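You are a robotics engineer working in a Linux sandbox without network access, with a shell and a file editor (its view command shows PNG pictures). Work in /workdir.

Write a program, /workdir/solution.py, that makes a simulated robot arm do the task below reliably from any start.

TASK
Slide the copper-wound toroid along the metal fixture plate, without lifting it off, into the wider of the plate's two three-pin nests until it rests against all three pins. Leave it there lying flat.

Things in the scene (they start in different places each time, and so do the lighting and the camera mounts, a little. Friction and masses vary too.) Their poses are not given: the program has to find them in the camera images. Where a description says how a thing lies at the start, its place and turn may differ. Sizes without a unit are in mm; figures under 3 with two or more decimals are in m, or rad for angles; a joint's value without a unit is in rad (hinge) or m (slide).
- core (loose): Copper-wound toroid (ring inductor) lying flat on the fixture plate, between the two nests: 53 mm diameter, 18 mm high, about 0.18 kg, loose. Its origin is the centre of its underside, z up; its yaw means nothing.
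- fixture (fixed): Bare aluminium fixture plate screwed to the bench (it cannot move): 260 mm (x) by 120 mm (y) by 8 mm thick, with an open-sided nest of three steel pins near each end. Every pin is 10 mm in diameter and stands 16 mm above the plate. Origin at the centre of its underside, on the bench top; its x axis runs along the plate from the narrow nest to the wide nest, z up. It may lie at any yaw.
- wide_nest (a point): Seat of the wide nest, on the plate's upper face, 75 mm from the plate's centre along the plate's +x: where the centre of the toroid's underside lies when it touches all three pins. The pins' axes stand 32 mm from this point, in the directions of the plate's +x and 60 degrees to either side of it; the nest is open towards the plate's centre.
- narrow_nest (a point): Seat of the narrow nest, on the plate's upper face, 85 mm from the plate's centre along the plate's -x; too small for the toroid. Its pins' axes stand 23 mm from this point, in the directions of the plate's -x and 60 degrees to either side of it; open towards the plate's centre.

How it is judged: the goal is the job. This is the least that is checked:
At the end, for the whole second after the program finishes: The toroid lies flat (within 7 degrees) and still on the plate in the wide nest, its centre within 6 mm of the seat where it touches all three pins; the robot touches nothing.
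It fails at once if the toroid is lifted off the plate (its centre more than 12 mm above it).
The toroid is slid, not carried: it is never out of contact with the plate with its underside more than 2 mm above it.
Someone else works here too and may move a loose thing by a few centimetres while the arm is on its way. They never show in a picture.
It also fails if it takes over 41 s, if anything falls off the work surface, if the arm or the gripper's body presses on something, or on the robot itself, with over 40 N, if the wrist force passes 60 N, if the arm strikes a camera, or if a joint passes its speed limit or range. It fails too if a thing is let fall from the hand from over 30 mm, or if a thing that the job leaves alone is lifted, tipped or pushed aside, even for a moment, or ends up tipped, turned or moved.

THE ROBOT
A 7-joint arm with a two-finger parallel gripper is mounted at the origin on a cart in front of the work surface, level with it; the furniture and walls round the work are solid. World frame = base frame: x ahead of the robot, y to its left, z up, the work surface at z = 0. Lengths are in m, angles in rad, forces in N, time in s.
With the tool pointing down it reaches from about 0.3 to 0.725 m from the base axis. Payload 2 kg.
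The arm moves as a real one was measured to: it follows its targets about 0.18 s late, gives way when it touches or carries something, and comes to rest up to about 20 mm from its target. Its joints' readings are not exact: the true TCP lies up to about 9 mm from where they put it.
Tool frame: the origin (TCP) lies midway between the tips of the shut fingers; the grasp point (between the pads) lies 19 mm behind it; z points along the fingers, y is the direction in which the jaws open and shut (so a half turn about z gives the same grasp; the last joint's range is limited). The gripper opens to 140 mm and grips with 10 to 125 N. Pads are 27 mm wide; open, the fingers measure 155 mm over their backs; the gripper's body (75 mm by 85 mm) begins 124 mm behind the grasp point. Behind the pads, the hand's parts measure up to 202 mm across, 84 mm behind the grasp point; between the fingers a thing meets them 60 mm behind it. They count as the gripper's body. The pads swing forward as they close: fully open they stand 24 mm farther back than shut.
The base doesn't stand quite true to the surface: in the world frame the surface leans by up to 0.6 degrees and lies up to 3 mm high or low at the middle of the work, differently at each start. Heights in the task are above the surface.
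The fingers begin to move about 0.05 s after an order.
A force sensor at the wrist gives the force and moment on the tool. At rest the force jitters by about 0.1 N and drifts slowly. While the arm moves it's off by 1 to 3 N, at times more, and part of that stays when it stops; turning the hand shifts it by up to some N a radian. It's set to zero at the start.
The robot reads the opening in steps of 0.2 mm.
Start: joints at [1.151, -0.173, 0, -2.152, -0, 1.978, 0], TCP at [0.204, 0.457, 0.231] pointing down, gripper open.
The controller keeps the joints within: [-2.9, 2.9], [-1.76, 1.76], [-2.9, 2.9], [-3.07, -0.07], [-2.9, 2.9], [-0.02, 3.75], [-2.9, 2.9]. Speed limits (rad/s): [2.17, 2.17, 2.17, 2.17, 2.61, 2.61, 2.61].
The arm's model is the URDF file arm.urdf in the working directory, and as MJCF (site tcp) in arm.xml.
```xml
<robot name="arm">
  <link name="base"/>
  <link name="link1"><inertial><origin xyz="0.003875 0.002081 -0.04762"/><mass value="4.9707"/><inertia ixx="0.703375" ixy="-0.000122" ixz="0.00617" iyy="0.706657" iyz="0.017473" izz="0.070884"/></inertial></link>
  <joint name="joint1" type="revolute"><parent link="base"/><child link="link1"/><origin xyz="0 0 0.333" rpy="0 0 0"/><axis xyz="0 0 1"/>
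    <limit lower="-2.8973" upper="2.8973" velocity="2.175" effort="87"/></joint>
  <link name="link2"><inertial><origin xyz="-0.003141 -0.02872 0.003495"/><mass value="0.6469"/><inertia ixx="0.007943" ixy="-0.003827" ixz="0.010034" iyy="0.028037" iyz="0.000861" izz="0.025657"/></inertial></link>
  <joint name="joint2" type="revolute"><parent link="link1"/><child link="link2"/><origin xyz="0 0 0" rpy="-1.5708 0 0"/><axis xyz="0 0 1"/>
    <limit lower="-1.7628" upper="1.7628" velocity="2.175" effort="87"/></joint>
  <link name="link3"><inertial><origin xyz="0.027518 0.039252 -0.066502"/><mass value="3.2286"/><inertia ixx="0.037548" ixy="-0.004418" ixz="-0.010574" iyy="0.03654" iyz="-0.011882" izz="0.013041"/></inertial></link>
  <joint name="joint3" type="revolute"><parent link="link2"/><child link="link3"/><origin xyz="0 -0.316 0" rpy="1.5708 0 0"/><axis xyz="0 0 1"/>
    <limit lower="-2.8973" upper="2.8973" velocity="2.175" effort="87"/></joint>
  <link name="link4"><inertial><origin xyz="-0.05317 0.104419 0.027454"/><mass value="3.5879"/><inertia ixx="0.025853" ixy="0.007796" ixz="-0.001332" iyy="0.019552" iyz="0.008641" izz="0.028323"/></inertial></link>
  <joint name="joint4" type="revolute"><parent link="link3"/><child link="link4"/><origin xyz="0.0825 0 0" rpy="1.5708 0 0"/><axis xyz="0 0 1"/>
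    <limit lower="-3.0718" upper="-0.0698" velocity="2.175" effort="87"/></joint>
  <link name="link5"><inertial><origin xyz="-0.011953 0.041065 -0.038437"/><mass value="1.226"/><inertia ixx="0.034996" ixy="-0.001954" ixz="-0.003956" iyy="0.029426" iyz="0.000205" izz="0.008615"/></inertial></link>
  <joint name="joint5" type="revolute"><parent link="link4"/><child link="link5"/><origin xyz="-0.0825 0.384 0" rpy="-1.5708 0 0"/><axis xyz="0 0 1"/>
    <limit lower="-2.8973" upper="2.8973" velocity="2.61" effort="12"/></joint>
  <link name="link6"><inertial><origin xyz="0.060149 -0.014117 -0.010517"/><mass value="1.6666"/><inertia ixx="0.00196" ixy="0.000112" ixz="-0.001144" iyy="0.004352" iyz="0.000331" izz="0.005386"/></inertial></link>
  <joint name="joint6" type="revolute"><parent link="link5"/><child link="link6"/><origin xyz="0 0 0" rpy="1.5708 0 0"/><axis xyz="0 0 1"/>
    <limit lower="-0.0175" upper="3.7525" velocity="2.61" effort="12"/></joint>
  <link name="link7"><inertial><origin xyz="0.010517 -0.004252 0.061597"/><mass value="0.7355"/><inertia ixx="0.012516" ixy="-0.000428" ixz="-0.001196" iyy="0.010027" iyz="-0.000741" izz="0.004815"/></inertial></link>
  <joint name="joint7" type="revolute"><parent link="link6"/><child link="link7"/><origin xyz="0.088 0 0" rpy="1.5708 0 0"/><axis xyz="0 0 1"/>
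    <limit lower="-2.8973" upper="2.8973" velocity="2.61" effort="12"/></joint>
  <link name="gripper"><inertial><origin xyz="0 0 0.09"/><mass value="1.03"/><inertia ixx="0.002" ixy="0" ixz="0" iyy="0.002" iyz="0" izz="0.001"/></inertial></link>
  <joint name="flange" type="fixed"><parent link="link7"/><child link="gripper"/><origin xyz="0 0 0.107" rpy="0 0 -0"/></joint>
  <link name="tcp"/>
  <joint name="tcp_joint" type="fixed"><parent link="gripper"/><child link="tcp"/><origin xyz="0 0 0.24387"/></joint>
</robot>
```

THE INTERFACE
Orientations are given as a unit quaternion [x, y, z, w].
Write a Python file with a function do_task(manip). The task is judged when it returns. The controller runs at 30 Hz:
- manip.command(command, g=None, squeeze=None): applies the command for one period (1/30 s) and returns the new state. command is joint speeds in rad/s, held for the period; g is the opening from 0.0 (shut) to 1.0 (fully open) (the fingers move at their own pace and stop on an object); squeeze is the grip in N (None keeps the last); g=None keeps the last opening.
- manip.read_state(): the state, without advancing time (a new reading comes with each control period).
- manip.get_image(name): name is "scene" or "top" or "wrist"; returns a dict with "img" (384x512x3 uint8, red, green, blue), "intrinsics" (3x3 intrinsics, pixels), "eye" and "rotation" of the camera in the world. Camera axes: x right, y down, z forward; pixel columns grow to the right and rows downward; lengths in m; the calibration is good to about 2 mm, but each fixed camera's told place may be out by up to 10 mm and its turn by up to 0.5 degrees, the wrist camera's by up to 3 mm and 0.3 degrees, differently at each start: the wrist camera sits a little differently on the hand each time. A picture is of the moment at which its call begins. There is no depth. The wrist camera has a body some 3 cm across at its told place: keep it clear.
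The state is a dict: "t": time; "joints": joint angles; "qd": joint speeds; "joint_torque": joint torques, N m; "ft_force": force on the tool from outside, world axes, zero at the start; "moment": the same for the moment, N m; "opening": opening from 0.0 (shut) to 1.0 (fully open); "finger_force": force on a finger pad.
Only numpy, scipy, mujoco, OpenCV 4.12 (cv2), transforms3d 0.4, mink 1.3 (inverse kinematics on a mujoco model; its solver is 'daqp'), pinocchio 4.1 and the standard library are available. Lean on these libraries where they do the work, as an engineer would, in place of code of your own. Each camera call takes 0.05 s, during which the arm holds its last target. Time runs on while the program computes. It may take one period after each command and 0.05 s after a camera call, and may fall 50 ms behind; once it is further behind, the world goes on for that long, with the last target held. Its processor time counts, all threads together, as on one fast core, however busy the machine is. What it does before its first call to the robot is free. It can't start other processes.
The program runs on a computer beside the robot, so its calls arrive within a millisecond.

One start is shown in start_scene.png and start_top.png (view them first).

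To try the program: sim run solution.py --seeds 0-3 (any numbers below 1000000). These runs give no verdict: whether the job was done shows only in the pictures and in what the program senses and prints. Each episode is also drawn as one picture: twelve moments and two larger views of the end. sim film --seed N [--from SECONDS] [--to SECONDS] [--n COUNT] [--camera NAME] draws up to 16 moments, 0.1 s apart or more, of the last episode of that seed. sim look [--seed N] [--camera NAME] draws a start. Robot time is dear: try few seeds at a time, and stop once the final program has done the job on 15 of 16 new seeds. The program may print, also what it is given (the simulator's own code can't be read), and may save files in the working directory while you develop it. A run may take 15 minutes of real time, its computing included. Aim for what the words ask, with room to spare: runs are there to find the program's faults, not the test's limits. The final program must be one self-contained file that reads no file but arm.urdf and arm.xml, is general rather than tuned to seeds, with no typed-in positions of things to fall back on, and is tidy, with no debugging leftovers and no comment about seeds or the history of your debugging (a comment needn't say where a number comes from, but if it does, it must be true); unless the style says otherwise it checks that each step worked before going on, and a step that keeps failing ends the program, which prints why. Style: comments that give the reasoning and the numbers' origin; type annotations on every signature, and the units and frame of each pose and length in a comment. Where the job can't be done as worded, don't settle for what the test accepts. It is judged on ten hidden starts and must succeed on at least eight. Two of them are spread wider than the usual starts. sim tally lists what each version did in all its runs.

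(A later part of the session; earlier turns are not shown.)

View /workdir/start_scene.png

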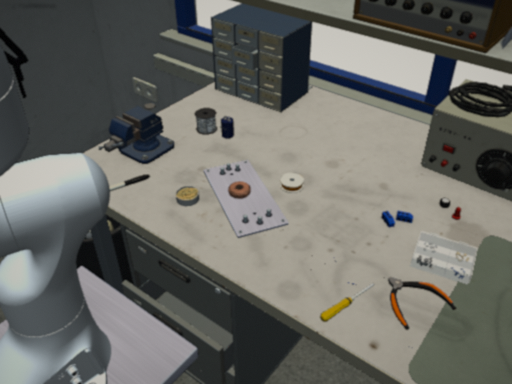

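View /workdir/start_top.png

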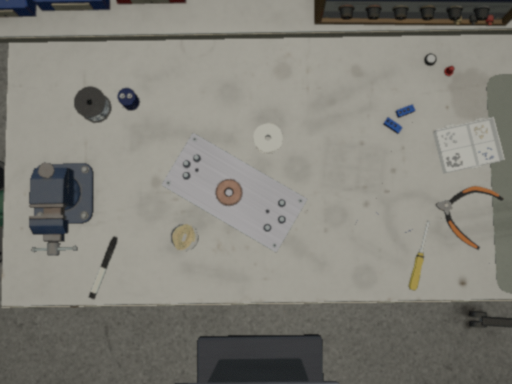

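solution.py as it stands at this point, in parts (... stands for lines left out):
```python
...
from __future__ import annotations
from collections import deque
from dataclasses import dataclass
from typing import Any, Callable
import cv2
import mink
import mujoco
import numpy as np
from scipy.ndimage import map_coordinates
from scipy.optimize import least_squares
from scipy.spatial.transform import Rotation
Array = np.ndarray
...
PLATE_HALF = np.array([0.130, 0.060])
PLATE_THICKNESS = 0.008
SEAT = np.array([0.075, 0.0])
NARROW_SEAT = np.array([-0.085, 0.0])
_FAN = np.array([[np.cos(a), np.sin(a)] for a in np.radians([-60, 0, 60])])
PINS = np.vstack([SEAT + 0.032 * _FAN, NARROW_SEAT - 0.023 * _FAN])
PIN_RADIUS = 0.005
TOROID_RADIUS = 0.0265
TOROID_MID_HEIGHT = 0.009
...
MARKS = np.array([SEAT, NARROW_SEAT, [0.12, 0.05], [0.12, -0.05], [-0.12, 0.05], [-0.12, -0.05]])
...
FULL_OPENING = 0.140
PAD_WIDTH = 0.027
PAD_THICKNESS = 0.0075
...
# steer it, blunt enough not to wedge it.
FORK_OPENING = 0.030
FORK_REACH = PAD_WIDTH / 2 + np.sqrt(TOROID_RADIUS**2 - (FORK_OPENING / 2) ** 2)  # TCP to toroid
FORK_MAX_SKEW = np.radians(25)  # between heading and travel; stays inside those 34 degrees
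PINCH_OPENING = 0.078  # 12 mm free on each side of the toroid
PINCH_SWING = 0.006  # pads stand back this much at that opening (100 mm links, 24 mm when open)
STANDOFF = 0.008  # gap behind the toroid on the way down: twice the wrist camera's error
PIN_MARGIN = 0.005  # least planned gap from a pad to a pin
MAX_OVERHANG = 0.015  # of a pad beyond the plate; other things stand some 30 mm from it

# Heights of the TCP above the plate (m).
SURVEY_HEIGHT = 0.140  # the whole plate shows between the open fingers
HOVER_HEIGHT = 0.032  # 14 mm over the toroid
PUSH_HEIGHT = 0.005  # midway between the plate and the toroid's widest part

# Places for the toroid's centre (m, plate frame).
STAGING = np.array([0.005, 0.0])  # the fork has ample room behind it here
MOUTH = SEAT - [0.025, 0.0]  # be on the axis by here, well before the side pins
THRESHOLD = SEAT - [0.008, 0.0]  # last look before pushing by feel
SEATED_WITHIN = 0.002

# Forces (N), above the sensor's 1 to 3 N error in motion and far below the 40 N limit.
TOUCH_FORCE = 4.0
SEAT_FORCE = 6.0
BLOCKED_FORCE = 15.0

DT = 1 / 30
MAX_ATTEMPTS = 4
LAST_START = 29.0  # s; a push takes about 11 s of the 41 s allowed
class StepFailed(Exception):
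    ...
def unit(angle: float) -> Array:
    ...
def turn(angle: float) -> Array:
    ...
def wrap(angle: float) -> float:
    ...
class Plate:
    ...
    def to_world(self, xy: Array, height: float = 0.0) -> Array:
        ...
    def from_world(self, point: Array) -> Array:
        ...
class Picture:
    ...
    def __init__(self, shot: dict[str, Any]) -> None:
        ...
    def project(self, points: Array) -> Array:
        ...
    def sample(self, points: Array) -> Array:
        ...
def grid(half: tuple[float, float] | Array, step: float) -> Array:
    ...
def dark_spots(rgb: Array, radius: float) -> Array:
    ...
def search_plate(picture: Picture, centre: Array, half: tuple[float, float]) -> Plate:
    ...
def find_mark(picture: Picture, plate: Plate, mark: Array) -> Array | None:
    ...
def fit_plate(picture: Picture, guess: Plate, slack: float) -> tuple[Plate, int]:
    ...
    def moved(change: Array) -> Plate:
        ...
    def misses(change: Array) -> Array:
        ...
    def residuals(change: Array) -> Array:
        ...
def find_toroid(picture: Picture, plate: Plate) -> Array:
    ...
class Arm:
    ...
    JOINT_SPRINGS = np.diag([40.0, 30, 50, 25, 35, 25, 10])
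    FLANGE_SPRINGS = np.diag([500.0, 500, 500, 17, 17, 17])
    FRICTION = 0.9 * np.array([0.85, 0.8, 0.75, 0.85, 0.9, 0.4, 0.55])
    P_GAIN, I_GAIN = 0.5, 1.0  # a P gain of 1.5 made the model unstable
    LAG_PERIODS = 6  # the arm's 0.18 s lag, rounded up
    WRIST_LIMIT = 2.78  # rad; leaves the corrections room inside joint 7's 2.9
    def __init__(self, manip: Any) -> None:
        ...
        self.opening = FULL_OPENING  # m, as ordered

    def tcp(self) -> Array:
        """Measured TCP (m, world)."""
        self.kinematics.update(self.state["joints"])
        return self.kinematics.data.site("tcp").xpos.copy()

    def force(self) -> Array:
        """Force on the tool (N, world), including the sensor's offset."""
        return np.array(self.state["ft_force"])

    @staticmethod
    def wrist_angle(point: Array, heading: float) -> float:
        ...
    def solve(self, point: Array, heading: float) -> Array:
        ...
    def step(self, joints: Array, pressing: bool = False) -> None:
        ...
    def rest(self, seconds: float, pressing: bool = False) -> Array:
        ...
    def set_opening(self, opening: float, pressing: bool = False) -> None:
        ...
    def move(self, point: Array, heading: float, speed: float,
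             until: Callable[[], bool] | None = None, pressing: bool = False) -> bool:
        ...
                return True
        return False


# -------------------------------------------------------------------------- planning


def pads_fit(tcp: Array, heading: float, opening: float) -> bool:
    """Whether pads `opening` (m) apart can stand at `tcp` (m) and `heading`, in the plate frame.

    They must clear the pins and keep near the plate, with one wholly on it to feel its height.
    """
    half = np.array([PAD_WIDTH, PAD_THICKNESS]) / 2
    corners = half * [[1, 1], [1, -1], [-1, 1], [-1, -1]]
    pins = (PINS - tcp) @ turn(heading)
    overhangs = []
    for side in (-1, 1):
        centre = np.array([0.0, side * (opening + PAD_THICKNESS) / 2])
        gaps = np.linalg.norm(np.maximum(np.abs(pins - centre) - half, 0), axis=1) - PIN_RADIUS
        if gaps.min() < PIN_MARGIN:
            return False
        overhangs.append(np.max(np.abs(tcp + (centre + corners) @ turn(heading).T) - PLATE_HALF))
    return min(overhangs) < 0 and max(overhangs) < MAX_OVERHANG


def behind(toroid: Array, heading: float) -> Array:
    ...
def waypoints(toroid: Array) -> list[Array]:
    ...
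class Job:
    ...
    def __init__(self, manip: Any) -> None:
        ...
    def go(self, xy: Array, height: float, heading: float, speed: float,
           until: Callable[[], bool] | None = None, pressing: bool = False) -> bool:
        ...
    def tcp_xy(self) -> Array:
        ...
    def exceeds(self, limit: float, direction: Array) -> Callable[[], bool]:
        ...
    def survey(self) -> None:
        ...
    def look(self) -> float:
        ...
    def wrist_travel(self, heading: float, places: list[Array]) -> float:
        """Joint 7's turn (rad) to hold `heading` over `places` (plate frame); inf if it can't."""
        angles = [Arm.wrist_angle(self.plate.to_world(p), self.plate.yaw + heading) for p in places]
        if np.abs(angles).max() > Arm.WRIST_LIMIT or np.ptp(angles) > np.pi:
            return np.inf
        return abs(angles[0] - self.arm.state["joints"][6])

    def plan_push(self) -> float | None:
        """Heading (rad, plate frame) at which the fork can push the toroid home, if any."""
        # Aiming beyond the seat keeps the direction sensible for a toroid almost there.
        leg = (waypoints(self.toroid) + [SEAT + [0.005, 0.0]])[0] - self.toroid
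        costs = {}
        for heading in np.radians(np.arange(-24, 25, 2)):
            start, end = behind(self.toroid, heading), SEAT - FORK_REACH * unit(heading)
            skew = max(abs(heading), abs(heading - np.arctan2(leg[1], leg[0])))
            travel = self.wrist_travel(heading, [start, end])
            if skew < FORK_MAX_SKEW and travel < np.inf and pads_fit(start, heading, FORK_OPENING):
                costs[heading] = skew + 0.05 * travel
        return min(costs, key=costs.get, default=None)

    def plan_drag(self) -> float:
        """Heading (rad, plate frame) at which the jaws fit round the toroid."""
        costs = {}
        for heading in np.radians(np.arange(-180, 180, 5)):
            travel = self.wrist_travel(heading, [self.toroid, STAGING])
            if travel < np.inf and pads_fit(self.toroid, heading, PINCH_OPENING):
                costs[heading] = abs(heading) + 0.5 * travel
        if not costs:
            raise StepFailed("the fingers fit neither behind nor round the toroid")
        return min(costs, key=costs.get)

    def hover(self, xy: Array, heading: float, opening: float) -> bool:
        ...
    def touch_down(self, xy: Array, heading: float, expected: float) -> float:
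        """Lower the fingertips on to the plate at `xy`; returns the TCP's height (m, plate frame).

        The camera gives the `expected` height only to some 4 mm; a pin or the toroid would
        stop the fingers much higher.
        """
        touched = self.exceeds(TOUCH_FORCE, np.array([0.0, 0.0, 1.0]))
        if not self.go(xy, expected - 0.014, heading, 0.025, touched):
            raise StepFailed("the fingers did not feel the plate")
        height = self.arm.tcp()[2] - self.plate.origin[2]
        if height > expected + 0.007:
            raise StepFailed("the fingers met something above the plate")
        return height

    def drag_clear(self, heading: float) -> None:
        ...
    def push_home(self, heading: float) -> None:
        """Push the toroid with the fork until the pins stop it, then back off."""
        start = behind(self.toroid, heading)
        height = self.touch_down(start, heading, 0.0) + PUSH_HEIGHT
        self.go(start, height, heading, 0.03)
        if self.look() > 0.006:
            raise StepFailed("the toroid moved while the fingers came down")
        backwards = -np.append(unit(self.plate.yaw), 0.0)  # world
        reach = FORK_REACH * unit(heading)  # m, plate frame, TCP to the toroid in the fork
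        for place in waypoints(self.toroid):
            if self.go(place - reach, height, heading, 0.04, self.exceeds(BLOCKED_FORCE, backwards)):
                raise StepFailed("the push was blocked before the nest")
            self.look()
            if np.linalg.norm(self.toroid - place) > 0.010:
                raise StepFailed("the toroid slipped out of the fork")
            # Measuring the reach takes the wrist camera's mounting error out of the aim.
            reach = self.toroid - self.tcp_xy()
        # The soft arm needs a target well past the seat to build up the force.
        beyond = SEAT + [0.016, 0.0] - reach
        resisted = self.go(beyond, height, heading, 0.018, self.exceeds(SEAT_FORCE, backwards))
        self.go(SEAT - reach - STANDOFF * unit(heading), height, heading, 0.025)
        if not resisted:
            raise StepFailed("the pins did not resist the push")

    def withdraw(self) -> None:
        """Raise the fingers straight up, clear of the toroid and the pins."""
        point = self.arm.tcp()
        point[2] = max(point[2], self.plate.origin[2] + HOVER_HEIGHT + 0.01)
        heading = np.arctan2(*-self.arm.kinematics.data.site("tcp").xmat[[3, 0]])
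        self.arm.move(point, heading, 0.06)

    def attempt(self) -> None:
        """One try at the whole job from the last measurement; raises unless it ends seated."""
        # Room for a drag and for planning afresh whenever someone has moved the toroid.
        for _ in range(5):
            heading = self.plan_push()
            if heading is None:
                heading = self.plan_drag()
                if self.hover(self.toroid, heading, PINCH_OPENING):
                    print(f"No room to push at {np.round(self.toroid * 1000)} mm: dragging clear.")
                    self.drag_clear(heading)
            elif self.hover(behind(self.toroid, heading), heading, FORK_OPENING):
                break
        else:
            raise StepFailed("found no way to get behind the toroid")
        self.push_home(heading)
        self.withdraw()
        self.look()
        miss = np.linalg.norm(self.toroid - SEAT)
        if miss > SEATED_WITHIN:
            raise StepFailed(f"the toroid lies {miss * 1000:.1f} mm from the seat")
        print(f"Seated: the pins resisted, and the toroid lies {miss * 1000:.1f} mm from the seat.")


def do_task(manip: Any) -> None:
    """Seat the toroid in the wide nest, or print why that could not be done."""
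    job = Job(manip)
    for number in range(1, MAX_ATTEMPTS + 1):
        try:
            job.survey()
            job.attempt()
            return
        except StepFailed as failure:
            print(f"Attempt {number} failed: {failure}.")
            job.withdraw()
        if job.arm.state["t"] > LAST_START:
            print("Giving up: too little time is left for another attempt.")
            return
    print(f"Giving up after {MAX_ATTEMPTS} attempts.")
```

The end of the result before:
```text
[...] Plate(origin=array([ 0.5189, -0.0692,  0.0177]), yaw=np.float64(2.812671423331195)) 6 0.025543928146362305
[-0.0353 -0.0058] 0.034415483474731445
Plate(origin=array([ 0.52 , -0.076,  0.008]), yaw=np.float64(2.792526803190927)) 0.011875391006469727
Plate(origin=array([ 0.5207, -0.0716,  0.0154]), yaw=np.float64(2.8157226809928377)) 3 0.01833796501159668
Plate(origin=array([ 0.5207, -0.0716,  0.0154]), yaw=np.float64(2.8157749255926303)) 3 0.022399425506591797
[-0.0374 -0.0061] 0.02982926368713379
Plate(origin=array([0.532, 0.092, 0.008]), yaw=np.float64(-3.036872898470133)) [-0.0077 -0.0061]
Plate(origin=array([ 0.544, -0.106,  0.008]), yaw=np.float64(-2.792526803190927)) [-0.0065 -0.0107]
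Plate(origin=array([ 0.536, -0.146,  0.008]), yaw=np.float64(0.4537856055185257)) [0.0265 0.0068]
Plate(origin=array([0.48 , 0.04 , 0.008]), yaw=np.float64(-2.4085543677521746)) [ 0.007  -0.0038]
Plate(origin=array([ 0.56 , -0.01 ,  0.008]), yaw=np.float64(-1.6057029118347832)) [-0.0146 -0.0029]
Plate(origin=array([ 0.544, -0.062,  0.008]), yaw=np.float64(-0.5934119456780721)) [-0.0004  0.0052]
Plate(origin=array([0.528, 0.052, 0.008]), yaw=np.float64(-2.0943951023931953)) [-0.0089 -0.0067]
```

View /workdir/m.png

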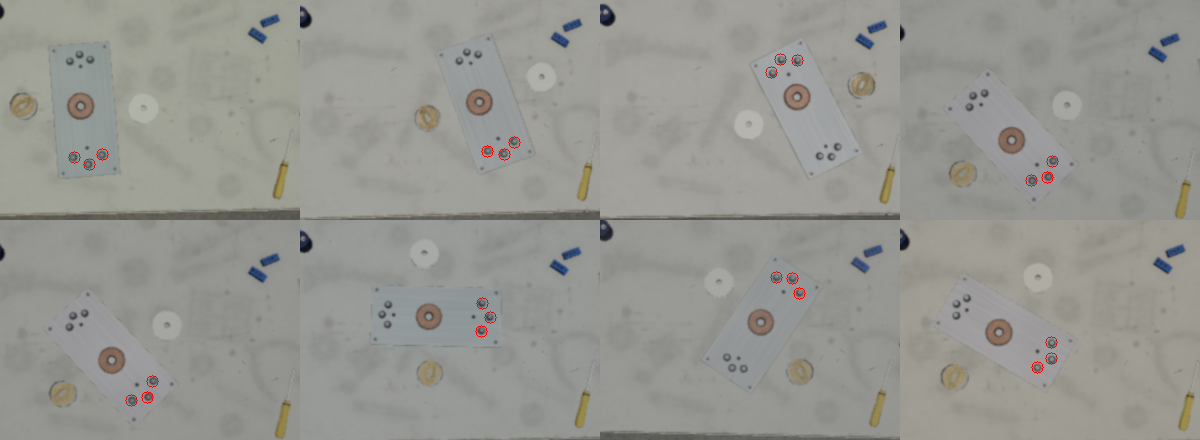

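```bash
cd /workdir; cat > dev/wrap.py <<'E'
import sys,pickle,numpy as np,time
sys.path.insert(0,'/workdir')
import solution as S
np.set_printoptions(precision=1,suppress=True,linewidth=170)
class M:
    def __init__(s,m): s.m=m;s.L=[];s.I=[];s.job=None
    def read_state(s): return s.m.read_state()
    def command(s,v,**k):
        st=s.m.command(v,**k); s.L.append((v,st)); return st
    def get_image(s,n):
        im=s.m.get_image(n); s.I.append((n,im,s.job.plate if s.job else None)); return im
def trace(name,m):
    f=getattr(S.Job,name)
    def g(self,*a,**k):
        m.job=self;n=len(m.L);f0=self.arm.force()
        r=f(self,*a,**k)
        F=np.array([l[1]['ft_force'] for l in m.L[n:]])-f0;F[:,:2]=F[:,:2]@S.turn(self.plate.yaw)
        p=np.append(self.tcp_xy(),self.arm.tcp()[2]-self.plate.origin[2])*1e3
        if name=='go': print(f"{self.arm.state['t']:.1f} go",np.append(a[0],a[1])*1e3,f"h{np.degrees(a[2]):.0f}",'at',p,r,'F',F[-1],'max',np.abs(F).max(0))
        else: print(f"{self.arm.state['t']:.1f}",name,'tor',self.toroid*1e3,'tcp',p,'plate',self.plate.origin*1e3,f"{np.degrees(self.plate.yaw):.1f} n{S.N} q7 {self.arm.state['joints'][6]:.2f}")
        return r
    setattr(S.Job,name,g)
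fp=S.fit_plate
def fit(*a):
    r=fp(*a);S.N=r[1];return r
S.fit_plate=fit
def do_task(manip):
    m=M(manip)
    for n in('go','look','survey'): trace(n,m)
    try: S.do_task(m)
    finally:
        tag=int(abs(m.I[0][1]['eye'][0])*1e6); print('log',tag)
        pickle.dump((m.L,[(n,i,None if p is None else (p.origin,p.yaw)) for n,i,p in m.I]),open(f'/workdir/dev/log_{tag}.pkl','wb'))
E
sim run dev/wrap.py --seeds 0-1
```

```text
seed 0: ran (14.73 s)
  peaks (forces smoothed over 0.04 s; joint_speed as a share of its limit): {'wrist_N': 7.92, 'joint_speed': 0.42}
  printed:
    2.6 survey tor [-35.2  -5.8] tcp [-32.6  -2.9 131.2] plate [521.8 -75.   16.4] 161.3 n6 q7 0.17
    3.8 go [-78.1 -11.9  32. ] h8 at [-78.9 -13.   26.9] False F [-0.   0.1 -0.6] max [0.9 1.3 2. ]
    3.9 look tor [-34.5  -6.2] tcp [-81.6 -12.5  28.4] plate [521.6 -73.7  16.5] 161.1 n1 q7 0.04
    5.6 go [-77.4 -12.2 -14. ] h8 at [-79.2 -13.   -2.2] True F [1.3 0.6 5. ] max [ 7.8  1.3 31.5]
    6.1 go [-77.4 -12.2   2.8] h8 at [-79.8 -13.2  -0.5] False F [-1.6 -0.9 -5.4] max [2.  1.  5.4]
    6.2 look tor [-34.4  -6.2] tcp [-79.7 -13.    1.2] plate [521.5 -73.4  16.6] 161.0 n1 q7 0.05
    7.9 go [-27.2  -8.    2.8] h8 at [-26.1  -8.    2.5] False F [-0.4 -0.5 -0.3] max [1.3 1.1 1.1]
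    8.1 look tor [ 4.6 -4.8] tcp [-26.5  -7.8   3.5] plate [521.  -73.1  15.7] 161.3 n4 q7 0.06
    9.6 go [18.9 -3.   2.8] h8 at [20.5 -2.8  3.1] False F [0.1 0.2 0.3] max [1.2 1.  1.2]
    9.7 look tor [51.2  0.3] tcp [20.3 -2.9  3.5] plate [520.7 -73.1  15.2] 161.4 n2 q7 0.06
    10.5 go [36.  -3.2  2.8] h8 at [36.4 -3.6  2.6] False F [-0.  -1.1 -0.1] max [1.2 1.1 1.1]
    10.6 look tor [70.4 -0. ] tcp [39.4 -3.2  2.7] plate [520.7 -73.   15.2] 161.4 n2 q7 0.07
    11.8 go [59.9 -3.1  2.8] h8 at [45.8 -3.7  3.8] True F [-6.7  0.6 -2.3] max [6.7 0.8 2.3]
    12.4 go [36.  -4.2  2.8] h8 at [40.2 -3.7  4.5] False F [ 7.2 -0.8  2.1] max [7.2 1.  2.3]
    13.4 look tor [75.8 -0.1] tcp [39.8 -3.8 46.6] plate [520.9 -73.3  15.4] 161.4 n2 q7 0.07
    Seated: the pins resisted, and the toroid lies 0.8 mm from the seat.
    log 400334
seed 1: ran (13.63 s)
  peaks (forces smoothed over 0.04 s; joint_speed as a share of its limit): {'wrist_N': 8.82, 'joint_speed': 0.41}
  printed:
    2.1 survey tor [-6.3 -5.1] tcp [-21.8 -16.7 133.8] plate [514.5  64.1  13.4] -176.8 n6 q7 0.09
    3.3 go [-49.7  -6.6  32. ] h2 at [-49.2  -7.6  27.3] False F [ 0.2  0.8 -0.5] max [0.8 0.9 2.3]
    3.4 look tor [-6.2 -5. ] tcp [-52.3  -7.2  29.5] plate [513.7  64.6  12.9] -176.7 n2 q7 0.04
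    5.1 go [-49.6  -6.6 -14. ] h2 at [-51.5  -6.9  -1.6] True F [3.  0.6 8.8] max [3.3 1.1 8.8]
    5.6 go [-49.6  -6.6   3.4] h2 at [-51.8  -6.9  -0. ] False F [-3.  -0.4 -8.2] max [3.2 0.6 8.3]
    5.7 look tor [-6.3 -5. ] tcp [-51.7  -6.7   2. ] plate [513.5  64.8  12.6] -176.7 n2 q7 0.04
    7.0 go [-13.5  -3.7   3.4] h2 at [-12.4  -3.8   3. ] False F [-0.4 -0.  -0.6] max [1.  1.  1.4]
    7.2 look tor [18.6 -1.1] tcp [-12.2  -3.9   2.7] plate [513.6  64.7  13. ] -176.7 n4 q7 0.04
    8.3 go [19.2 -2.8  3.4] h2 at [21.2 -2.4  3.2] False F [ 0.8 -0.1 -0.3] max [1.  1.  1.3]
    8.4 look tor [51.9  0.4] tcp [21.1 -2.5  3.7] plate [513.4  64.6  12.8] -176.7 n2 q7 0.04
    9.2 go [36.2 -2.9  3.4] h2 at [36.2 -2.7  3. ] False F [-0.4 -0.1  0.3] max [0.9 0.6 0.9]
    9.3 look tor [69.7  0.3] tcp [39.  -2.6  3.4] plate [513.4  64.6  12.8] -176.7 n2 q7 0.04
    10.7 go [60.3 -2.9  3.4] h2 at [47.  -2.7  6.7] True F [-6.   0.7 -0.1] max [6.1 1.3 1.1]
    11.3 go [36.3 -3.1  3.4] h2 at [39.5 -3.2  4.2] False F [ 5.6 -1.1  0.3] max [6.5 1.1 0.6]
    12.3 look tor [76.3  0.4] tcp [39.4 -3.3 45.4] plate [513.9  64.5  13.7] -176.7 n3 q7 0.04
    Seated: the pins resisted, and the toroid lies 1.3 mm from the seat.
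    log 406042
seed 0 drawn, picture: /workdir/pics/film_4_0.png
seed 1 drawn, picture: /workdir/pics/film_4_1.png
2 run
```

View /workdir/pics/film_4_0.png

```bash
cd /workdir; cat > dev/show.py <<'E'
import sys,pickle;sys.path.insert(0,'.')
from solution import *
out=[]
for tag in sys.argv[1:]:
  L,I=pickle.load(open(f'dev/log_{tag}.pkl','rb'))
  for n,im,p in I[1:]:
    pic=Picture(im);p=Plate(*p);o=cv2.resize(im['img'][...,::-1],None,fx=2,fy=2,interpolation=cv2.INTER_CUBIC)
    P=lambda u:tuple(np.round((u*2+.5)*8).astype(int))
    p,_=fit_plate(pic,p,.001)
    for m in MARKS:
        u=find_mark(pic,p,m);cv2.circle(o,P(pic.project(p.to_world(m))),80,(0,0,255) if u is None else (0,255,0),1,cv2.LINE_AA,3)
    try:
        t=find_toroid(pic,p)
        for a in np.arange(0,6.28,.3):cv2.circle(o,P(pic.project(p.to_world(t+TOROID_RADIUS*unit(a),.009))),8,(255,255,0),-1,cv2.LINE_AA,3)
    except StepFailed as e:print(e)
    out.append(o[50:600,290:690])
out=out[-12:]
while len(out)%4: out.append(out[0]*0)
cv2.imwrite('m.png',np.vstack([np.hstack(out[i:i+4]) for i in range(0,len(out),4)]))
E
python dev/show.py 400334
```

View /workdir/m.png

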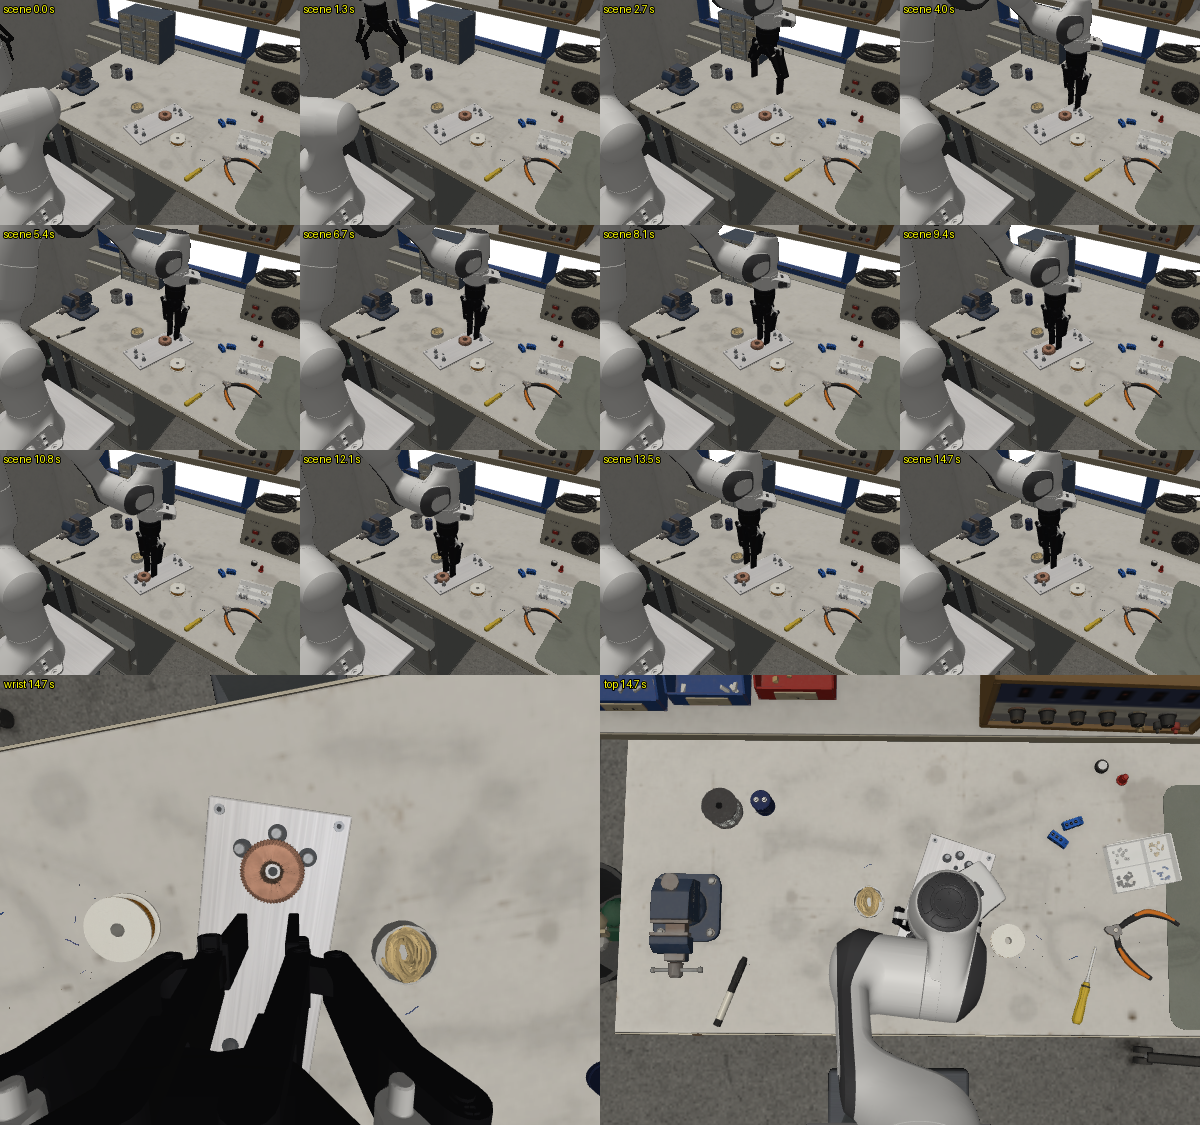

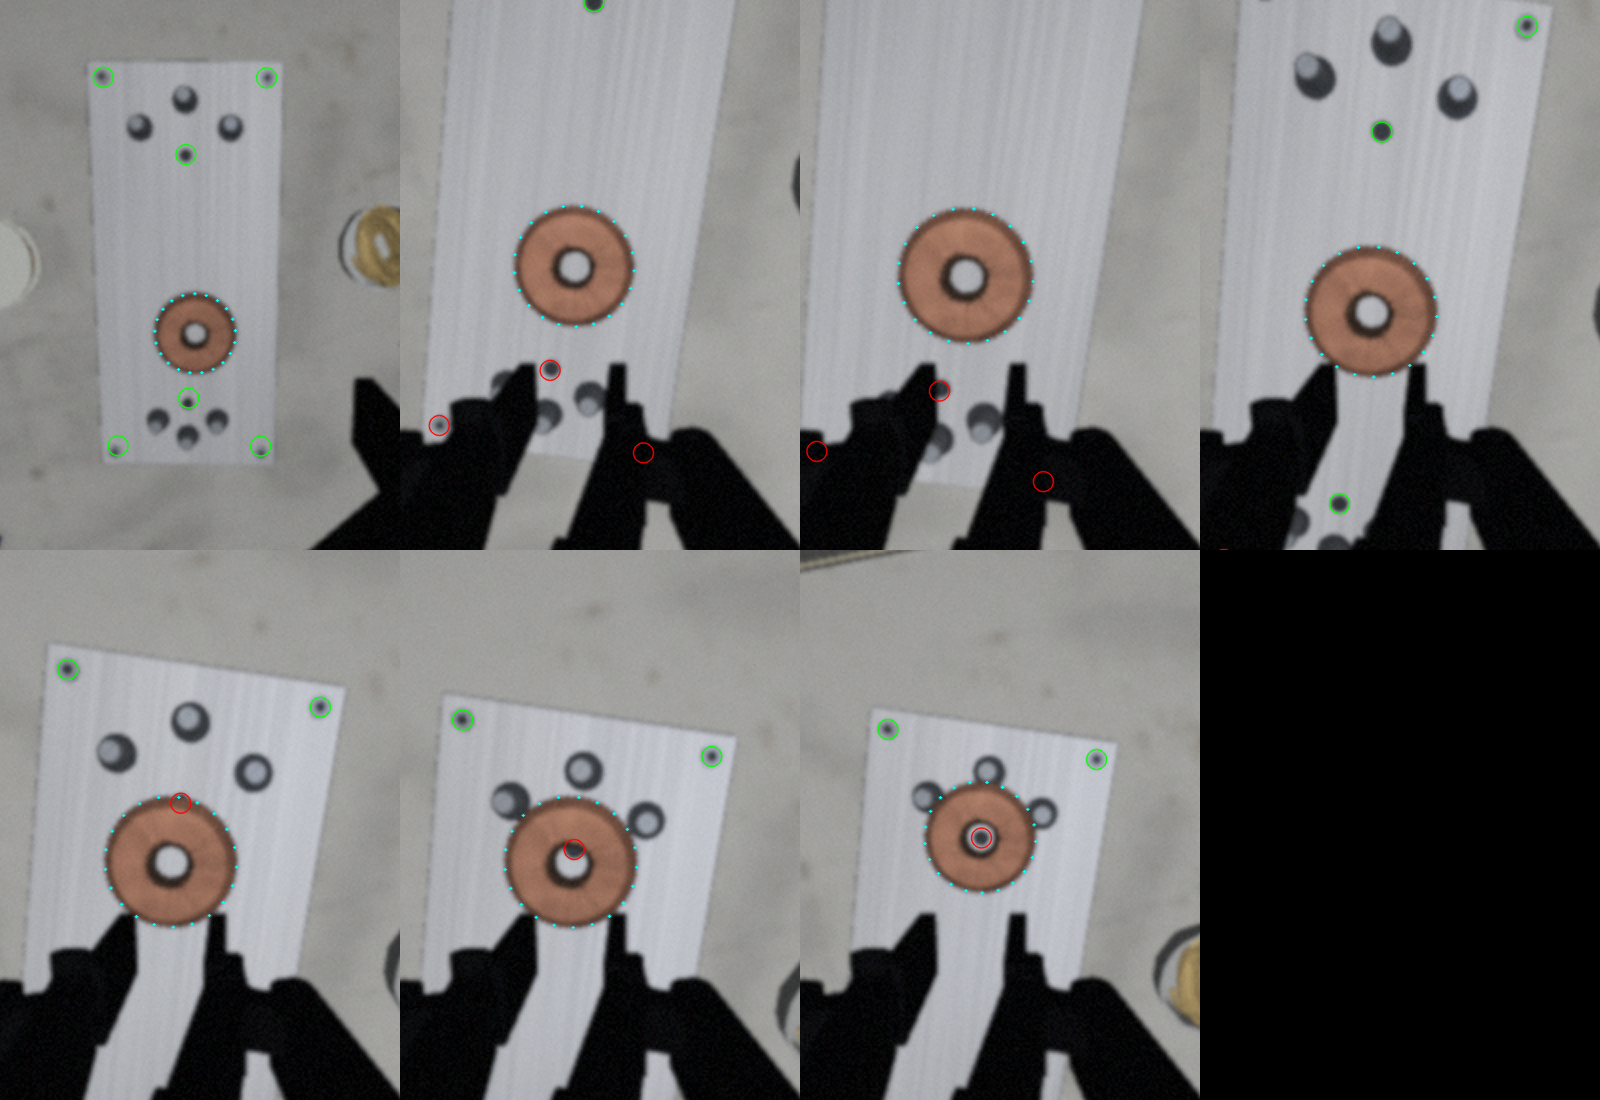

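```bash
cd /workdir; python - <<'E'
s=open('solution.py').read()
def R(a,b):
    global s
    assert s.count(a)==1,a
    s=s.replace(a,b)
R("HOVER_HEIGHT = 0.032  # 14 mm over the toroid","HOVER_HEIGHT = 0.040  # 22 mm over the toroid")
R("PIN_MARGIN = 0.005  # least planned gap from a pad to a pin","PIN_MARGIN = 0.007  # least planned gap from a pad to a pin: camera plus tracking error")
R("SEATED_WITHIN = 0.002","SEATED_WITHIN = 0.0025  # 0.5 mm of play between the pins plus the measurement's error")
R('''    def force(self) -> Array:''','''    def heading(self) -> float:
        """Measured heading (rad, world)."""
        self.kinematics.update(self.state["joints"])
        tool_x = self.kinematics.data.site("tcp").xmat.reshape(3, 3)[:, 0]
        return np.arctan2(-tool_x[1], -tool_x[0])

    def force(self) -> Array:''')
R('''        heading = np.arctan2(*-self.arm.kinematics.data.site("tcp").xmat[[3, 0]])
        self.arm.move(point, heading, 0.06)''','''        self.arm.move(point, self.arm.heading(), 0.06)''')
R("HOVER_HEIGHT + 0.01)","HOVER_HEIGHT)")
R('''        if not self.go(xy, expected - 0.014, heading, 0.025, touched):
''','''        # Briskly to 10 mm above the plate, then slowly to keep the touch soft.
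        if not (self.go(xy, expected + 0.010, heading, 0.035, touched)
                or self.go(xy, expected - 0.012, heading, 0.012, touched)):
''')
a=s.index("        backwards = -np.append");b=s.index("    def withdraw")
s=s[:a]+'''        try:
            self.stroke(height, heading)
        finally:
            # Always unload the fork before rising, or its friction could lift the toroid.
            self.go(self.tcp_xy() - 0.010 * unit(heading), height, heading, 0.025)
            self.arm.rest(0.2)

    def stroke(self, height: float, heading: float) -> None:
        """The push itself, with the TCP at `height` (m) and `heading` (rad) in the plate frame."""
        backwards = -np.append(unit(self.plate.yaw), 0.0)  # world
        reach = FORK_REACH * unit(heading)  # m, plate frame, TCP to the toroid in the fork
        for place in waypoints(self.toroid):
            if self.go(place - reach, height, heading, 0.04, self.exceeds(BLOCKED_FORCE, backwards)):
                raise StepFailed("the push was blocked before the nest")
            self.look()
            if np.linalg.norm(self.toroid - place) > 0.012:
                raise StepFailed("the toroid slipped out of the fork")
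            # Measuring the reach takes the wrist camera's mounting error out of the aim.
            reach = self.toroid - self.tcp_xy()
        # The soft arm needs a target well past the seat to build up the force.
        beyond = SEAT + [0.022, 0.0] - reach
        if not self.go(beyond, height, heading, 0.018, self.exceeds(SEAT_FORCE, backwards)):
            raise StepFailed("the pins did not resist the push")

'''+s[b:]
R('''def pads_fit(tcp: Array, heading: float, opening: float) -> bool:''','''def pads_fit(tcp: Array, heading: float, opening: float, margin: float) -> bool:''')
R('''    They must clear the pins and keep near the plate, with one wholly on it to feel its height.
''','''    They must clear the pins by `margin` (m) and keep near the plate, with one wholly on it
    to feel its height.
''')
R("gaps.min() < PIN_MARGIN","gaps.min() < margin")
R("pads_fit(self.toroid, heading, PINCH_OPENING)","pads_fit(self.toroid, heading, PINCH_OPENING, PIN_MARGIN)")
R('''            if skew < FORK_MAX_SKEW and travel < np.inf and pads_fit(start, heading, FORK_OPENING):
''','''            fits = pads_fit(start, heading, FORK_OPENING, margin)
            if fits and skew < FORK_MAX_SKEW and travel < np.inf:
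''')
R('''    def plan_push(self) -> float | None:
        """Heading (rad, plate frame) at which the fork can push the toroid home, if any."""
''','''    def plan_push(self, margin: float) -> float | None:
        """Heading (rad, plate frame) at which the fork can push the toroid home, if any.

        The fork must come down at least `margin` (m) from the pins.
        """
''')
R('''    def attempt(self) -> None:
        """One try at the whole job from the last measurement; raises unless it ends seated."""
''','''    def attempt(self, margin: float) -> None:
        """One try at the whole job, with `margin` (m) as in plan_push; raises unless seated."""
        self.survey()
''')
R("self.plan_push()","self.plan_push(margin)")
R('''            job.survey()
            job.attempt()
''','''            # A retry leaves more room, in case the fork came down on a pin.
            job.attempt(PIN_MARGIN if number == 1 else 2.5 * PIN_MARGIN)
''')
open('solution.py','w').write(s)
E
cat > dev/hard.py <<'E'
import sys;sys.path.insert(0,'/workdir/dev')
import wrap as W, numpy as np, os
S=W.S
def do_task(manip):
    cases=eval(open('/workdir/dev/cases.txt').read())
    att=S.Job.attempt;done=[]
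    def attempt(self,m):
        if not done:
            done.append(1);self.survey()
            k=int(open('/workdir/dev/k.txt').read());keep=S.STAGING;S.STAGING=np.array(cases[k])/1e3
            h=self.plan_drag();self.hover(self.toroid,h,S.PINCH_OPENING);self.drag_clear(h);S.STAGING=keep;print('--- set up')
        att(self,m)
    S.Job.attempt=attempt
    W.do_task(manip)
E
echo "[(-66,6),(-10,42),(40,-35)]" > dev/cases.txt
for k in 0 1 2; do echo $k > dev/k.txt; sim run dev/hard.py --seeds $((k*2+2)); done
```

```text
seed 2: ran (33.3 s)
  peaks (forces smoothed over 0.04 s; joint_speed as a share of its limit): {'wrist_N': 7.79, 'joint_speed': 0.41}
  printed:
    2.7 survey tor [ -4.3 -11.3] tcp [-39.1  -6.  136.3] plate [ 530.  -123.1   11.2] -163.0 n6 q7 -0.50
    3.8 go [ -4.3 -11.3  40. ] h0 at [ -4.9 -12.5  36.7] False F [ 0.6 -0.4  0. ] max [1.2 1.5 1.6]
    4.0 look tor [ -4.4 -11.4] tcp [ -5.8 -12.1  36.5] plate [ 529.6 -123.1   11.5] -163.0 n5 q7 -0.50
    5.2 go [ -4.4 -11.4   4. ] h0 at [ -4.5 -12.2   3.1] False F [-0.1 -0.  -0. ] max [0.8 0.6 1.9]
    6.5 go [ -4.4 -11.4 -18. ] h0 at [ -4.8 -11.4  -6.3] True F [ 1.9 -0.7  5.2] max [1.9 1.4 5.2]
    7.0 go [ -4.4 -11.4   1.2] h0 at [-4.9 -9.6 -2.8] False F [-2.   0.9 -5.4] max [2.6 1.1 5.9]
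    8.3 go [ -4.4 -11.4  -4.8] h0 at [ -4.3 -10.5   0.9] False F [ 0.3 -0.4  4.7] max [0.5 0.5 4.7]
    10.0 go [-66.    6.   -4.8] h0 at [-64.6   7.3   1.4] False F [0.3 0.  0.7] max [0.9 1.1 1.4]
    11.6 go [-63.6   4.9  40. ] h0 at [-65.6   5.8  44.3] False F [-0.3 -0.4  0.6] max [0.8 0.9 1.3]
    11.8 look tor [-64.1   6.7] tcp [-64.6   6.   43.9] plate [ 529.9 -122.5   11.6] -163.1 n2 q7 -0.48
    --- set up
    12.5 survey tor [-64.4   6.9] tcp [-37.   -1.  163.8] plate [ 529.6 -123.2   10.8] -163.0 n5 q7 -0.49
    13.8 go [-64.4   6.9  40. ] h0 at [-62.6   6.6  38.8] False F [-0.3  0.3 -1.6] max [1.4 1.4 2.9]
    14.0 look tor [-64.2   6.7] tcp [-63.2   7.5  39.1] plate [ 529.7 -122.6   11.3] -163.0 n2 q7 -0.48
    No room to push at [-64.   7.] mm: dragging clear.
    15.4 go [-64.2   6.7   4. ] h0 at [-64.3   7.    3.6] False F [-0.1 -0.3  0.4] max [0.8 1.1 1.3]
    16.6 go [-64.2   6.7 -18. ] h0 at [-64.7   6.9  -5.6] True F [1.2 0.2 4.4] max [2.3 0.9 8.7]
    17.1 go [-64.2   6.7   1.9] h0 at [-66.9   4.8  -2.1] False F [-1.4 -0.3 -4.9] max [1.5 0.7 5.3]
    18.4 go [-64.2   6.7  -4.1] h0 at [-65.5   5.3   1.7] False F [ 0.7 -0.3  4.9] max [0.9 0.5 4.9]
    20.3 go [ 5.   0.  -4.1] h0 at [-1.1  0.7  1.2] False F [-1.7  0.8 -0.1] max [2.7 1.3 1.3]
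    21.9 go [ 5.6 -3.  40. ] h0 at [ 3.7 -2.9 43.1] False F [0.3 0.6 0.4] max [0.9 0.9 1.4]
    22.0 look tor [ 0.9 -1.3] tcp [ 4.  -3.5 42.6] plate [ 529.7 -123.3   11.6] -163.0 n5 q7 -0.52
    22.7 go [-42.5  -1.3  40. ] h0 at [-42.7  -4.5  41.8] False F [-1.3 -1.   0.5] max [1.9 1.  1.3]
    22.8 look tor [ 1.  -1.1] tcp [-46.6  -2.1  38.9] plate [ 529.6 -122.8   10.5] -163.0 n4 q7 -0.48
    24.0 go [-42.4  -1.1  10. ] h0 at [-41.   -0.8   7.9] False F [-0.5 -0.2 -0. ] max [1.1 0.6 1.6]
    25.1 go [-42.4  -1.1 -12. ] h0 at [-42.4  -0.1   0.3] True F [ 1.7 -0.2  7.4] max [2.2 0.9 7.4]
    25.6 go [-42.4  -1.1   5.3] h0 at [-43.7  -0.6   2.2] False F [-1.4  0.7 -6.7] max [1.6 0.9 7.2]
    25.7 look tor [ 0.8 -1.1] tcp [-43.8  -0.4   3.8] plate [ 529.3 -122.7   10.5] -163.0 n1 q7 -0.49
    27.6 go [14.7  0.   5.3] h0 at [15.2 -1.   5.1] False F [ 0.3  0.3 -0.3] max [0.7 0.9 1.2]
    27.7 look tor [45.4 -2.3] tcp [15.1 -1.6  4.3] plate [ 529.5 -123.2   11.3] -163.0 n3 q7 -0.54
    28.6 go [36.7  0.7  5.3] h0 at [38.3  0.4  5. ] False F [ 0.1 -0.1 -0.4] max [1.1 0.6 0.7]
    28.7 look tor [68.4 -1.1] tcp [37.9 -0.6  6.8] plate [ 529.2 -123.7   10.3] -162.9 n2 q7 -0.57
    30.2 go [66.5  0.4  5.3] h0 at [47.8  1.4  7.3] True F [-7.  -1.2 -1.6] max [7.  1.2 1.6]
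    30.8 go [37.8  1.4  5.3] h0 at [42.6  1.7  6.7] False F [7.  1.4 1.6] max [7.8 1.4 1.6]
    31.9 look tor [76.9  0.2] tcp [41.8  4.1 42.9] plate [ 529.6 -123.8   11.8] -163.0 n3 q7 -0.57
    Seated: the pins resisted, and the toroid lies 1.9 mm from the seat.
    log 382289
seed 2 drawn, picture: /workdir/pics/film_5_2.png
1 run
seed 4: ran (31.9 s)
  peaks (forces smoothed over 0.04 s; joint_speed as a share of its limit): {'wrist_N': 7.39, 'joint_speed': 0.56}
  printed:
    2.2 survey tor [ 7.7 -4. ] tcp [-31.2 -16.6 133.2] plate [498.   16.9  14. ] -139.2 n6 q7 -0.64
    3.3 go [ 7.7 -4.  40. ] h0 at [ 8.  -5.7 36.7] False F [ 0.1  0.2 -0.1] max [0.9 1.3 1.9]
    3.4 look tor [ 7.4 -4. ] tcp [ 6.9 -4.9 37.1] plate [497.2  16.8  13.8] -139.1 n3 q7 -0.68
    4.8 go [ 7.4 -4.   4. ] h0 at [ 7.2 -4.4  3.4] False F [ 0.2 -0.4 -0.2] max [1.3 0.8 1.6]
    5.8 go [  7.4  -4.  -18. ] h0 at [ 7.3 -4.  -4.4] True F [ 1.3 -1.2  6.3] max [ 3.9  3.  11.6]
    6.2 go [ 7.4 -4.   3.1] h0 at [ 7.1 -2.9 -0.8] False F [-1.   1.2 -6.2] max [1.6 1.4 7.1]
    7.5 go [ 7.4 -4.  -2.9] h0 at [ 7.6 -3.4  2.8] False F [ 1.  -0.6  5. ] max [1.  0.6 5. ]
    8.9 go [-10.   42.   -2.9] h0 at [-9.1 41.9  2.9] False F [-0.3 -1.2  0.7] max [1.1 2.  1. ]
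    10.5 go [-8.  41.6 40. ] h0 at [-8.5 43.3 43.6] False F [ 0.1 -0.6  0.2] max [0.9 1.2 1.6]
    10.7 look tor [-9.5 41.2] tcp [-8.4 42.4 44.1] plate [497.5  16.2  13.2] -139.2 n3 q7 -0.73
    --- set up
    11.5 survey tor [-8.9 41.6] tcp [-40.8  -5.7 157.9] plate [498.1  16.8  13.9] -139.2 n6 q7 -0.62
    12.8 go [-8.9 41.6 40. ] h-65 at [-7.3 42.3 39. ] False F [-0.5 -0.5 -1.1] max [1.4 1.6 2.6]
    12.9 look tor [-8.9 41.8] tcp [-8.8 41.1 39.9] plate [498.   15.3  13.1] -139.1 n5 q7 0.41
    No room to push at [-9. 42.] mm: dragging clear.
    14.3 go [-8.9 41.8  4. ] h-65 at [-8.8 41.9  3.6] False F [ 0.1  0.1 -0.5] max [0.8 0.6 0.8]
    15.5 go [ -8.9  41.8 -18. ] h-65 at [-9.1 42.1 -4. ] True F [ 1.  -1.   5.4] max [2.9 2.2 5.5]
    16.0 go [-8.9 41.8  3.5] h-65 at [-10.3  42.   -0.7] False F [-0.9  0.8 -5.5] max [1.2 1.6 5.5]
    17.2 go [-8.9 41.8 -2.5] h-65 at [-9.7 41.6  3.1] False F [ 0.4 -0.3  4.6] max [0.5 0.5 4.6]
    18.5 go [ 5.   0.  -2.5] h-65 at [0.2 3.8 3. ] False F [-1.2  2.2  1.4] max [1.4 3.3 2.6]
    20.1 go [ 6.4 -1.7 40. ] h-65 at [ 4.6 -0.8 43.5] False F [-0.2 -0.5  0.4] max [0.6 1.  1.1]
    20.3 look tor [0.9 2.9] tcp [ 5.1 -0.9 43. ] plate [498.   15.6  13.5] -139.1 n4 q7 0.45
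    21.6 go [-42.4   4.5  40. ] h-2 at [-43.4   3.6  39.4] False F [ 1.4 -0.6  0.4] max [2.  0.8 1.2]
    21.7 look tor [0.8 2.3] tcp [-43.1   5.   39.6] plate [497.5  16.9  13.4] -139.3 n3 q7 -0.61
    22.9 go [-42.5   3.9  10. ] h-2 at [-42.8   3.6   9. ] False F [ 0.3  0.5 -0.6] max [1.2 0.9 0.9]
    24.1 go [-42.5   3.9 -12. ] h-2 at [-42.7   4.    1.2] True F [ 1.2 -1.2  5.6] max [ 3.2  1.5 15.7]
    24.6 go [-42.5   3.9   6.2] h-2 at [-43.    5.    2.5] False F [-1.6  0.7 -5.4] max [1.6 1.1 5.6]
    24.7 look tor [0.8 2.5] tcp [-43.4   5.5   4. ] plate [497.1  17.   13.4] -139.4 n1 q7 -0.60
    26.5 go [14.7  1.2  6.2] h-2 at [15.8  1.1  5.8] False F [ 0.6 -0.2 -0.9] max [0.7 1.  1.3]
    26.6 look tor [48.7 -0.5] tcp [15.6  0.9  5.9] plate [497.   16.7  13.4] -139.0 n3 q7 -0.66
    27.5 go [33.8  1.4  6.2] h-2 at [36.   2.5  6. ] False F [ 0.4  0.6 -0.4] max [1.7 0.6 1. ]
    27.6 look tor [70.2  0.4] tcp [36.7  1.4  5.9] plate [497.1  16.5  13.7] -139.1 n2 q7 -0.70
    28.8 go [63.5  1.   6.2] h-2 at [43.8  2.   7. ] True F [-7.  -1.7 -1.6] max [7.  1.7 1.6]
    29.4 go [33.8  2.3  6.2] h-2 at [35.2  0.4  8.3] False F [6.4 1.5 1.9] max [7.9 2.2 1.9]
    30.6 look tor [75.9 -0. ] tcp [33.4  1.4 44.5] plate [497.4  16.4  13.8] -139.1 n3 q7 -0.69
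    Seated: the pins resisted, and the toroid lies 0.9 mm from the seat.
    log 405493
seed 4 drawn, picture: /workdir/pics/film_6_4.png
1 run
seed 6: ran (36.26 s, 0.06 s of it while the program computed)
  peaks (forces smoothed over 0.04 s; joint_speed as a share of its limit): {'wrist_N': 8.35, 'joint_speed': 0.57}
  printed:
    3.2 survey tor [-2.3  3.7] tcp [-47.7  -5.6 129.6] plate [527.6 -86.7  18.1] -33.4 n6 q7 -2.72
    4.4 go [-2.3  3.7 40. ] h-5 at [-2.6  4.  33.7] False F [-0.   0.5 -0.6] max [1.1 1.2 1.8]
    4.5 look tor [-2.6  3.6] tcp [-0.   4.9 35.7] plate [527.2 -86.3  17.6] -33.4 n4 q7 -2.63
    5.8 go [-2.6  3.6  4. ] h-5 at [-2.5  3.7  2.9] False F [-0.6 -0.1  0.1] max [0.6 0.8 0.8]
    7.2 go [ -2.6   3.6 -18. ] h-5 at [-2.3  3.9 -9.1] True F [-1.9 -0.7  5.4] max [3.6 1.2 8.8]
    7.7 go [-2.6  3.6 -1.6] h-5 at [-1.5  4.2 -5.8] False F [ 2.5  1.2 -5.6] max [2.6 1.4 6.2]
    9.0 go [-2.6  3.6 -7.6] h-5 at [-2.4  3.9 -1.9] False F [-0.5 -0.1  4.8] max [0.6 0.3 4.8]
    10.6 go [ 40.  -35.   -7.6] h-5 at [ 40.7 -34.   -2. ] False F [0.3 0.3 0.3] max [0.9 1.4 0.8]
    12.3 go [ 38.8 -37.2  40. ] h-5 at [ 39.9 -36.8  42.9] False F [0.4 0.2 0.1] max [1.4 0.7 0.9]
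    12.4 look tor [ 39.5 -35. ] tcp [ 39.2 -36.5  42.6] plate [527.1 -86.8  17.7] -33.4 n3 q7 -2.72
    --- set up
    13.3 survey tor [ 39.9 -35.2] tcp [-55.1  -3.9 148.1] plate [527.7 -86.6  18.2] -33.4 n6 q7 -2.67
    15.5 go [ 39.9 -35.2  40. ] h-115 at [ 40.6 -36.3  38.5] False F [1.5 2.4 0.7] max [2.9 3.3 2.5]
    15.6 look tor [ 39.7 -34.7] tcp [ 39.  -38.9  39.8] plate [530.8 -85.3  17.3] -33.3 n5 q7 -0.79
    No room to push at [ 40. -35.] mm: dragging clear.
    17.0 go [ 39.7 -34.7   4. ] h-115 at [ 40.7 -34.6   3.2] False F [ 0.3 -0.5 -0.2] max [1.1 1.  1. ]
    18.4 go [ 39.7 -34.7 -18. ] h-115 at [ 40.5 -34.5  -8.6] True F [-1.6 -1.4  5.6] max [ 2.3  1.4 11.5]
    18.9 go [ 39.7 -34.7  -1.1] h-115 at [ 40.8 -31.9  -5.2] False F [ 1.5  1.4 -5.5] max [1.7 2.  5.6]
    20.2 go [ 39.7 -34.7  -7.1] h-115 at [ 39.9 -32.9  -1.5] False F [-0.6 -0.2  3. ] max [0.6 0.3 3. ]
    21.6 go [ 5.   0.  -7.1] h-115 at [ 9.2  2.2 -1.5] False F [ 1.1 -0.6  1.5] max [1.9 1.8 2.7]
    23.2 go [ 2.8  0.2 40. ] h-115 at [ 3.7  2.  42.8] False F [ 0.5 -0.1  0.9] max [0.7 1.  1.5]
    23.4 look tor [7.6 0. ] tcp [ 3.7  1.3 42.3] plate [530.7 -84.5  17.7] -33.3 n5 q7 -0.72
    25.6 go [-35.7   0.   40. ] h0 at [-37.6   1.1  39.5] False F [-1.7 -0.6 -0.7] max [2.6 1.8 1.2]
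    25.7 look tor [ 7.3 -0.1] tcp [-35.5   4.7  38.9] plate [527.  -86.4  18.4] -33.4 n3 q7 -2.70
    27.0 go [-36.   -0.1  10. ] h0 at [-37.5   0.8   9.5] False F [-0.2 -0.2  0.2] max [0.6 0.6 0.5]
    28.4 go [-36.   -0.1 -12. ] h0 at [-36.4   0.8  -4.3] True F [-1.4 -0.4  5.7] max [ 3.3  1.3 14.8]
    28.9 go [-36.   -0.1   0.7] h0 at [-34.2  -2.3  -3. ] False F [ 1.5  0.1 -6. ] max [2.1 1.1 6.4]
    29.0 look tor [ 7.4 -0.1] tcp [-33.9  -2.3  -1.7] plate [526.7 -86.2  18.6] -33.4 n3 q7 -2.68
    30.6 go [14.7  0.   0.7] h0 at [16.5 -3.1  0.7] False F [-0.7  0.2  0.2] max [1.2 1.2 1. ]
    30.7 look tor [48.2 -4.3] tcp [16.4 -2.9  0.5] plate [526.8 -86.4  18.6] -33.4 n2 q7 -2.72
    31.6 go [35.3  1.4  0.7] h0 at [37.5 -1.9  0.7] False F [ 0.1 -0.7 -0.9] max [0.7 1.1 1.2]
    31.7 look tor [70.1 -2.9] tcp [38.2 -1.3 -0. ] plate [526.8 -86.4  18.4] -33.4 n2 q7 -2.74
    33.0 go [65.1  1.6  0.7] h0 at [45.7  1.2  1.8] True F [-6.8  1.1  3.7] max [6.8 1.4 3.7]
    33.7 go [35.7  1.2  0.7] h0 at [37.9  4.9 -2. ] False F [ 6.2 -1.1 -3.9] max [7.4 3.  3.9]
    34.9 look tor [75.   0.6] tcp [35.4  7.9 44.2] plate [527.2 -86.6  17.2] -33.4 n3 q7 -2.75
    Seated: the pins resisted, and the toroid lies 0.6 mm from the seat.
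    log 388172
seed 6 drawn, picture: /workdir/pics/film_7_6.png
1 run
```

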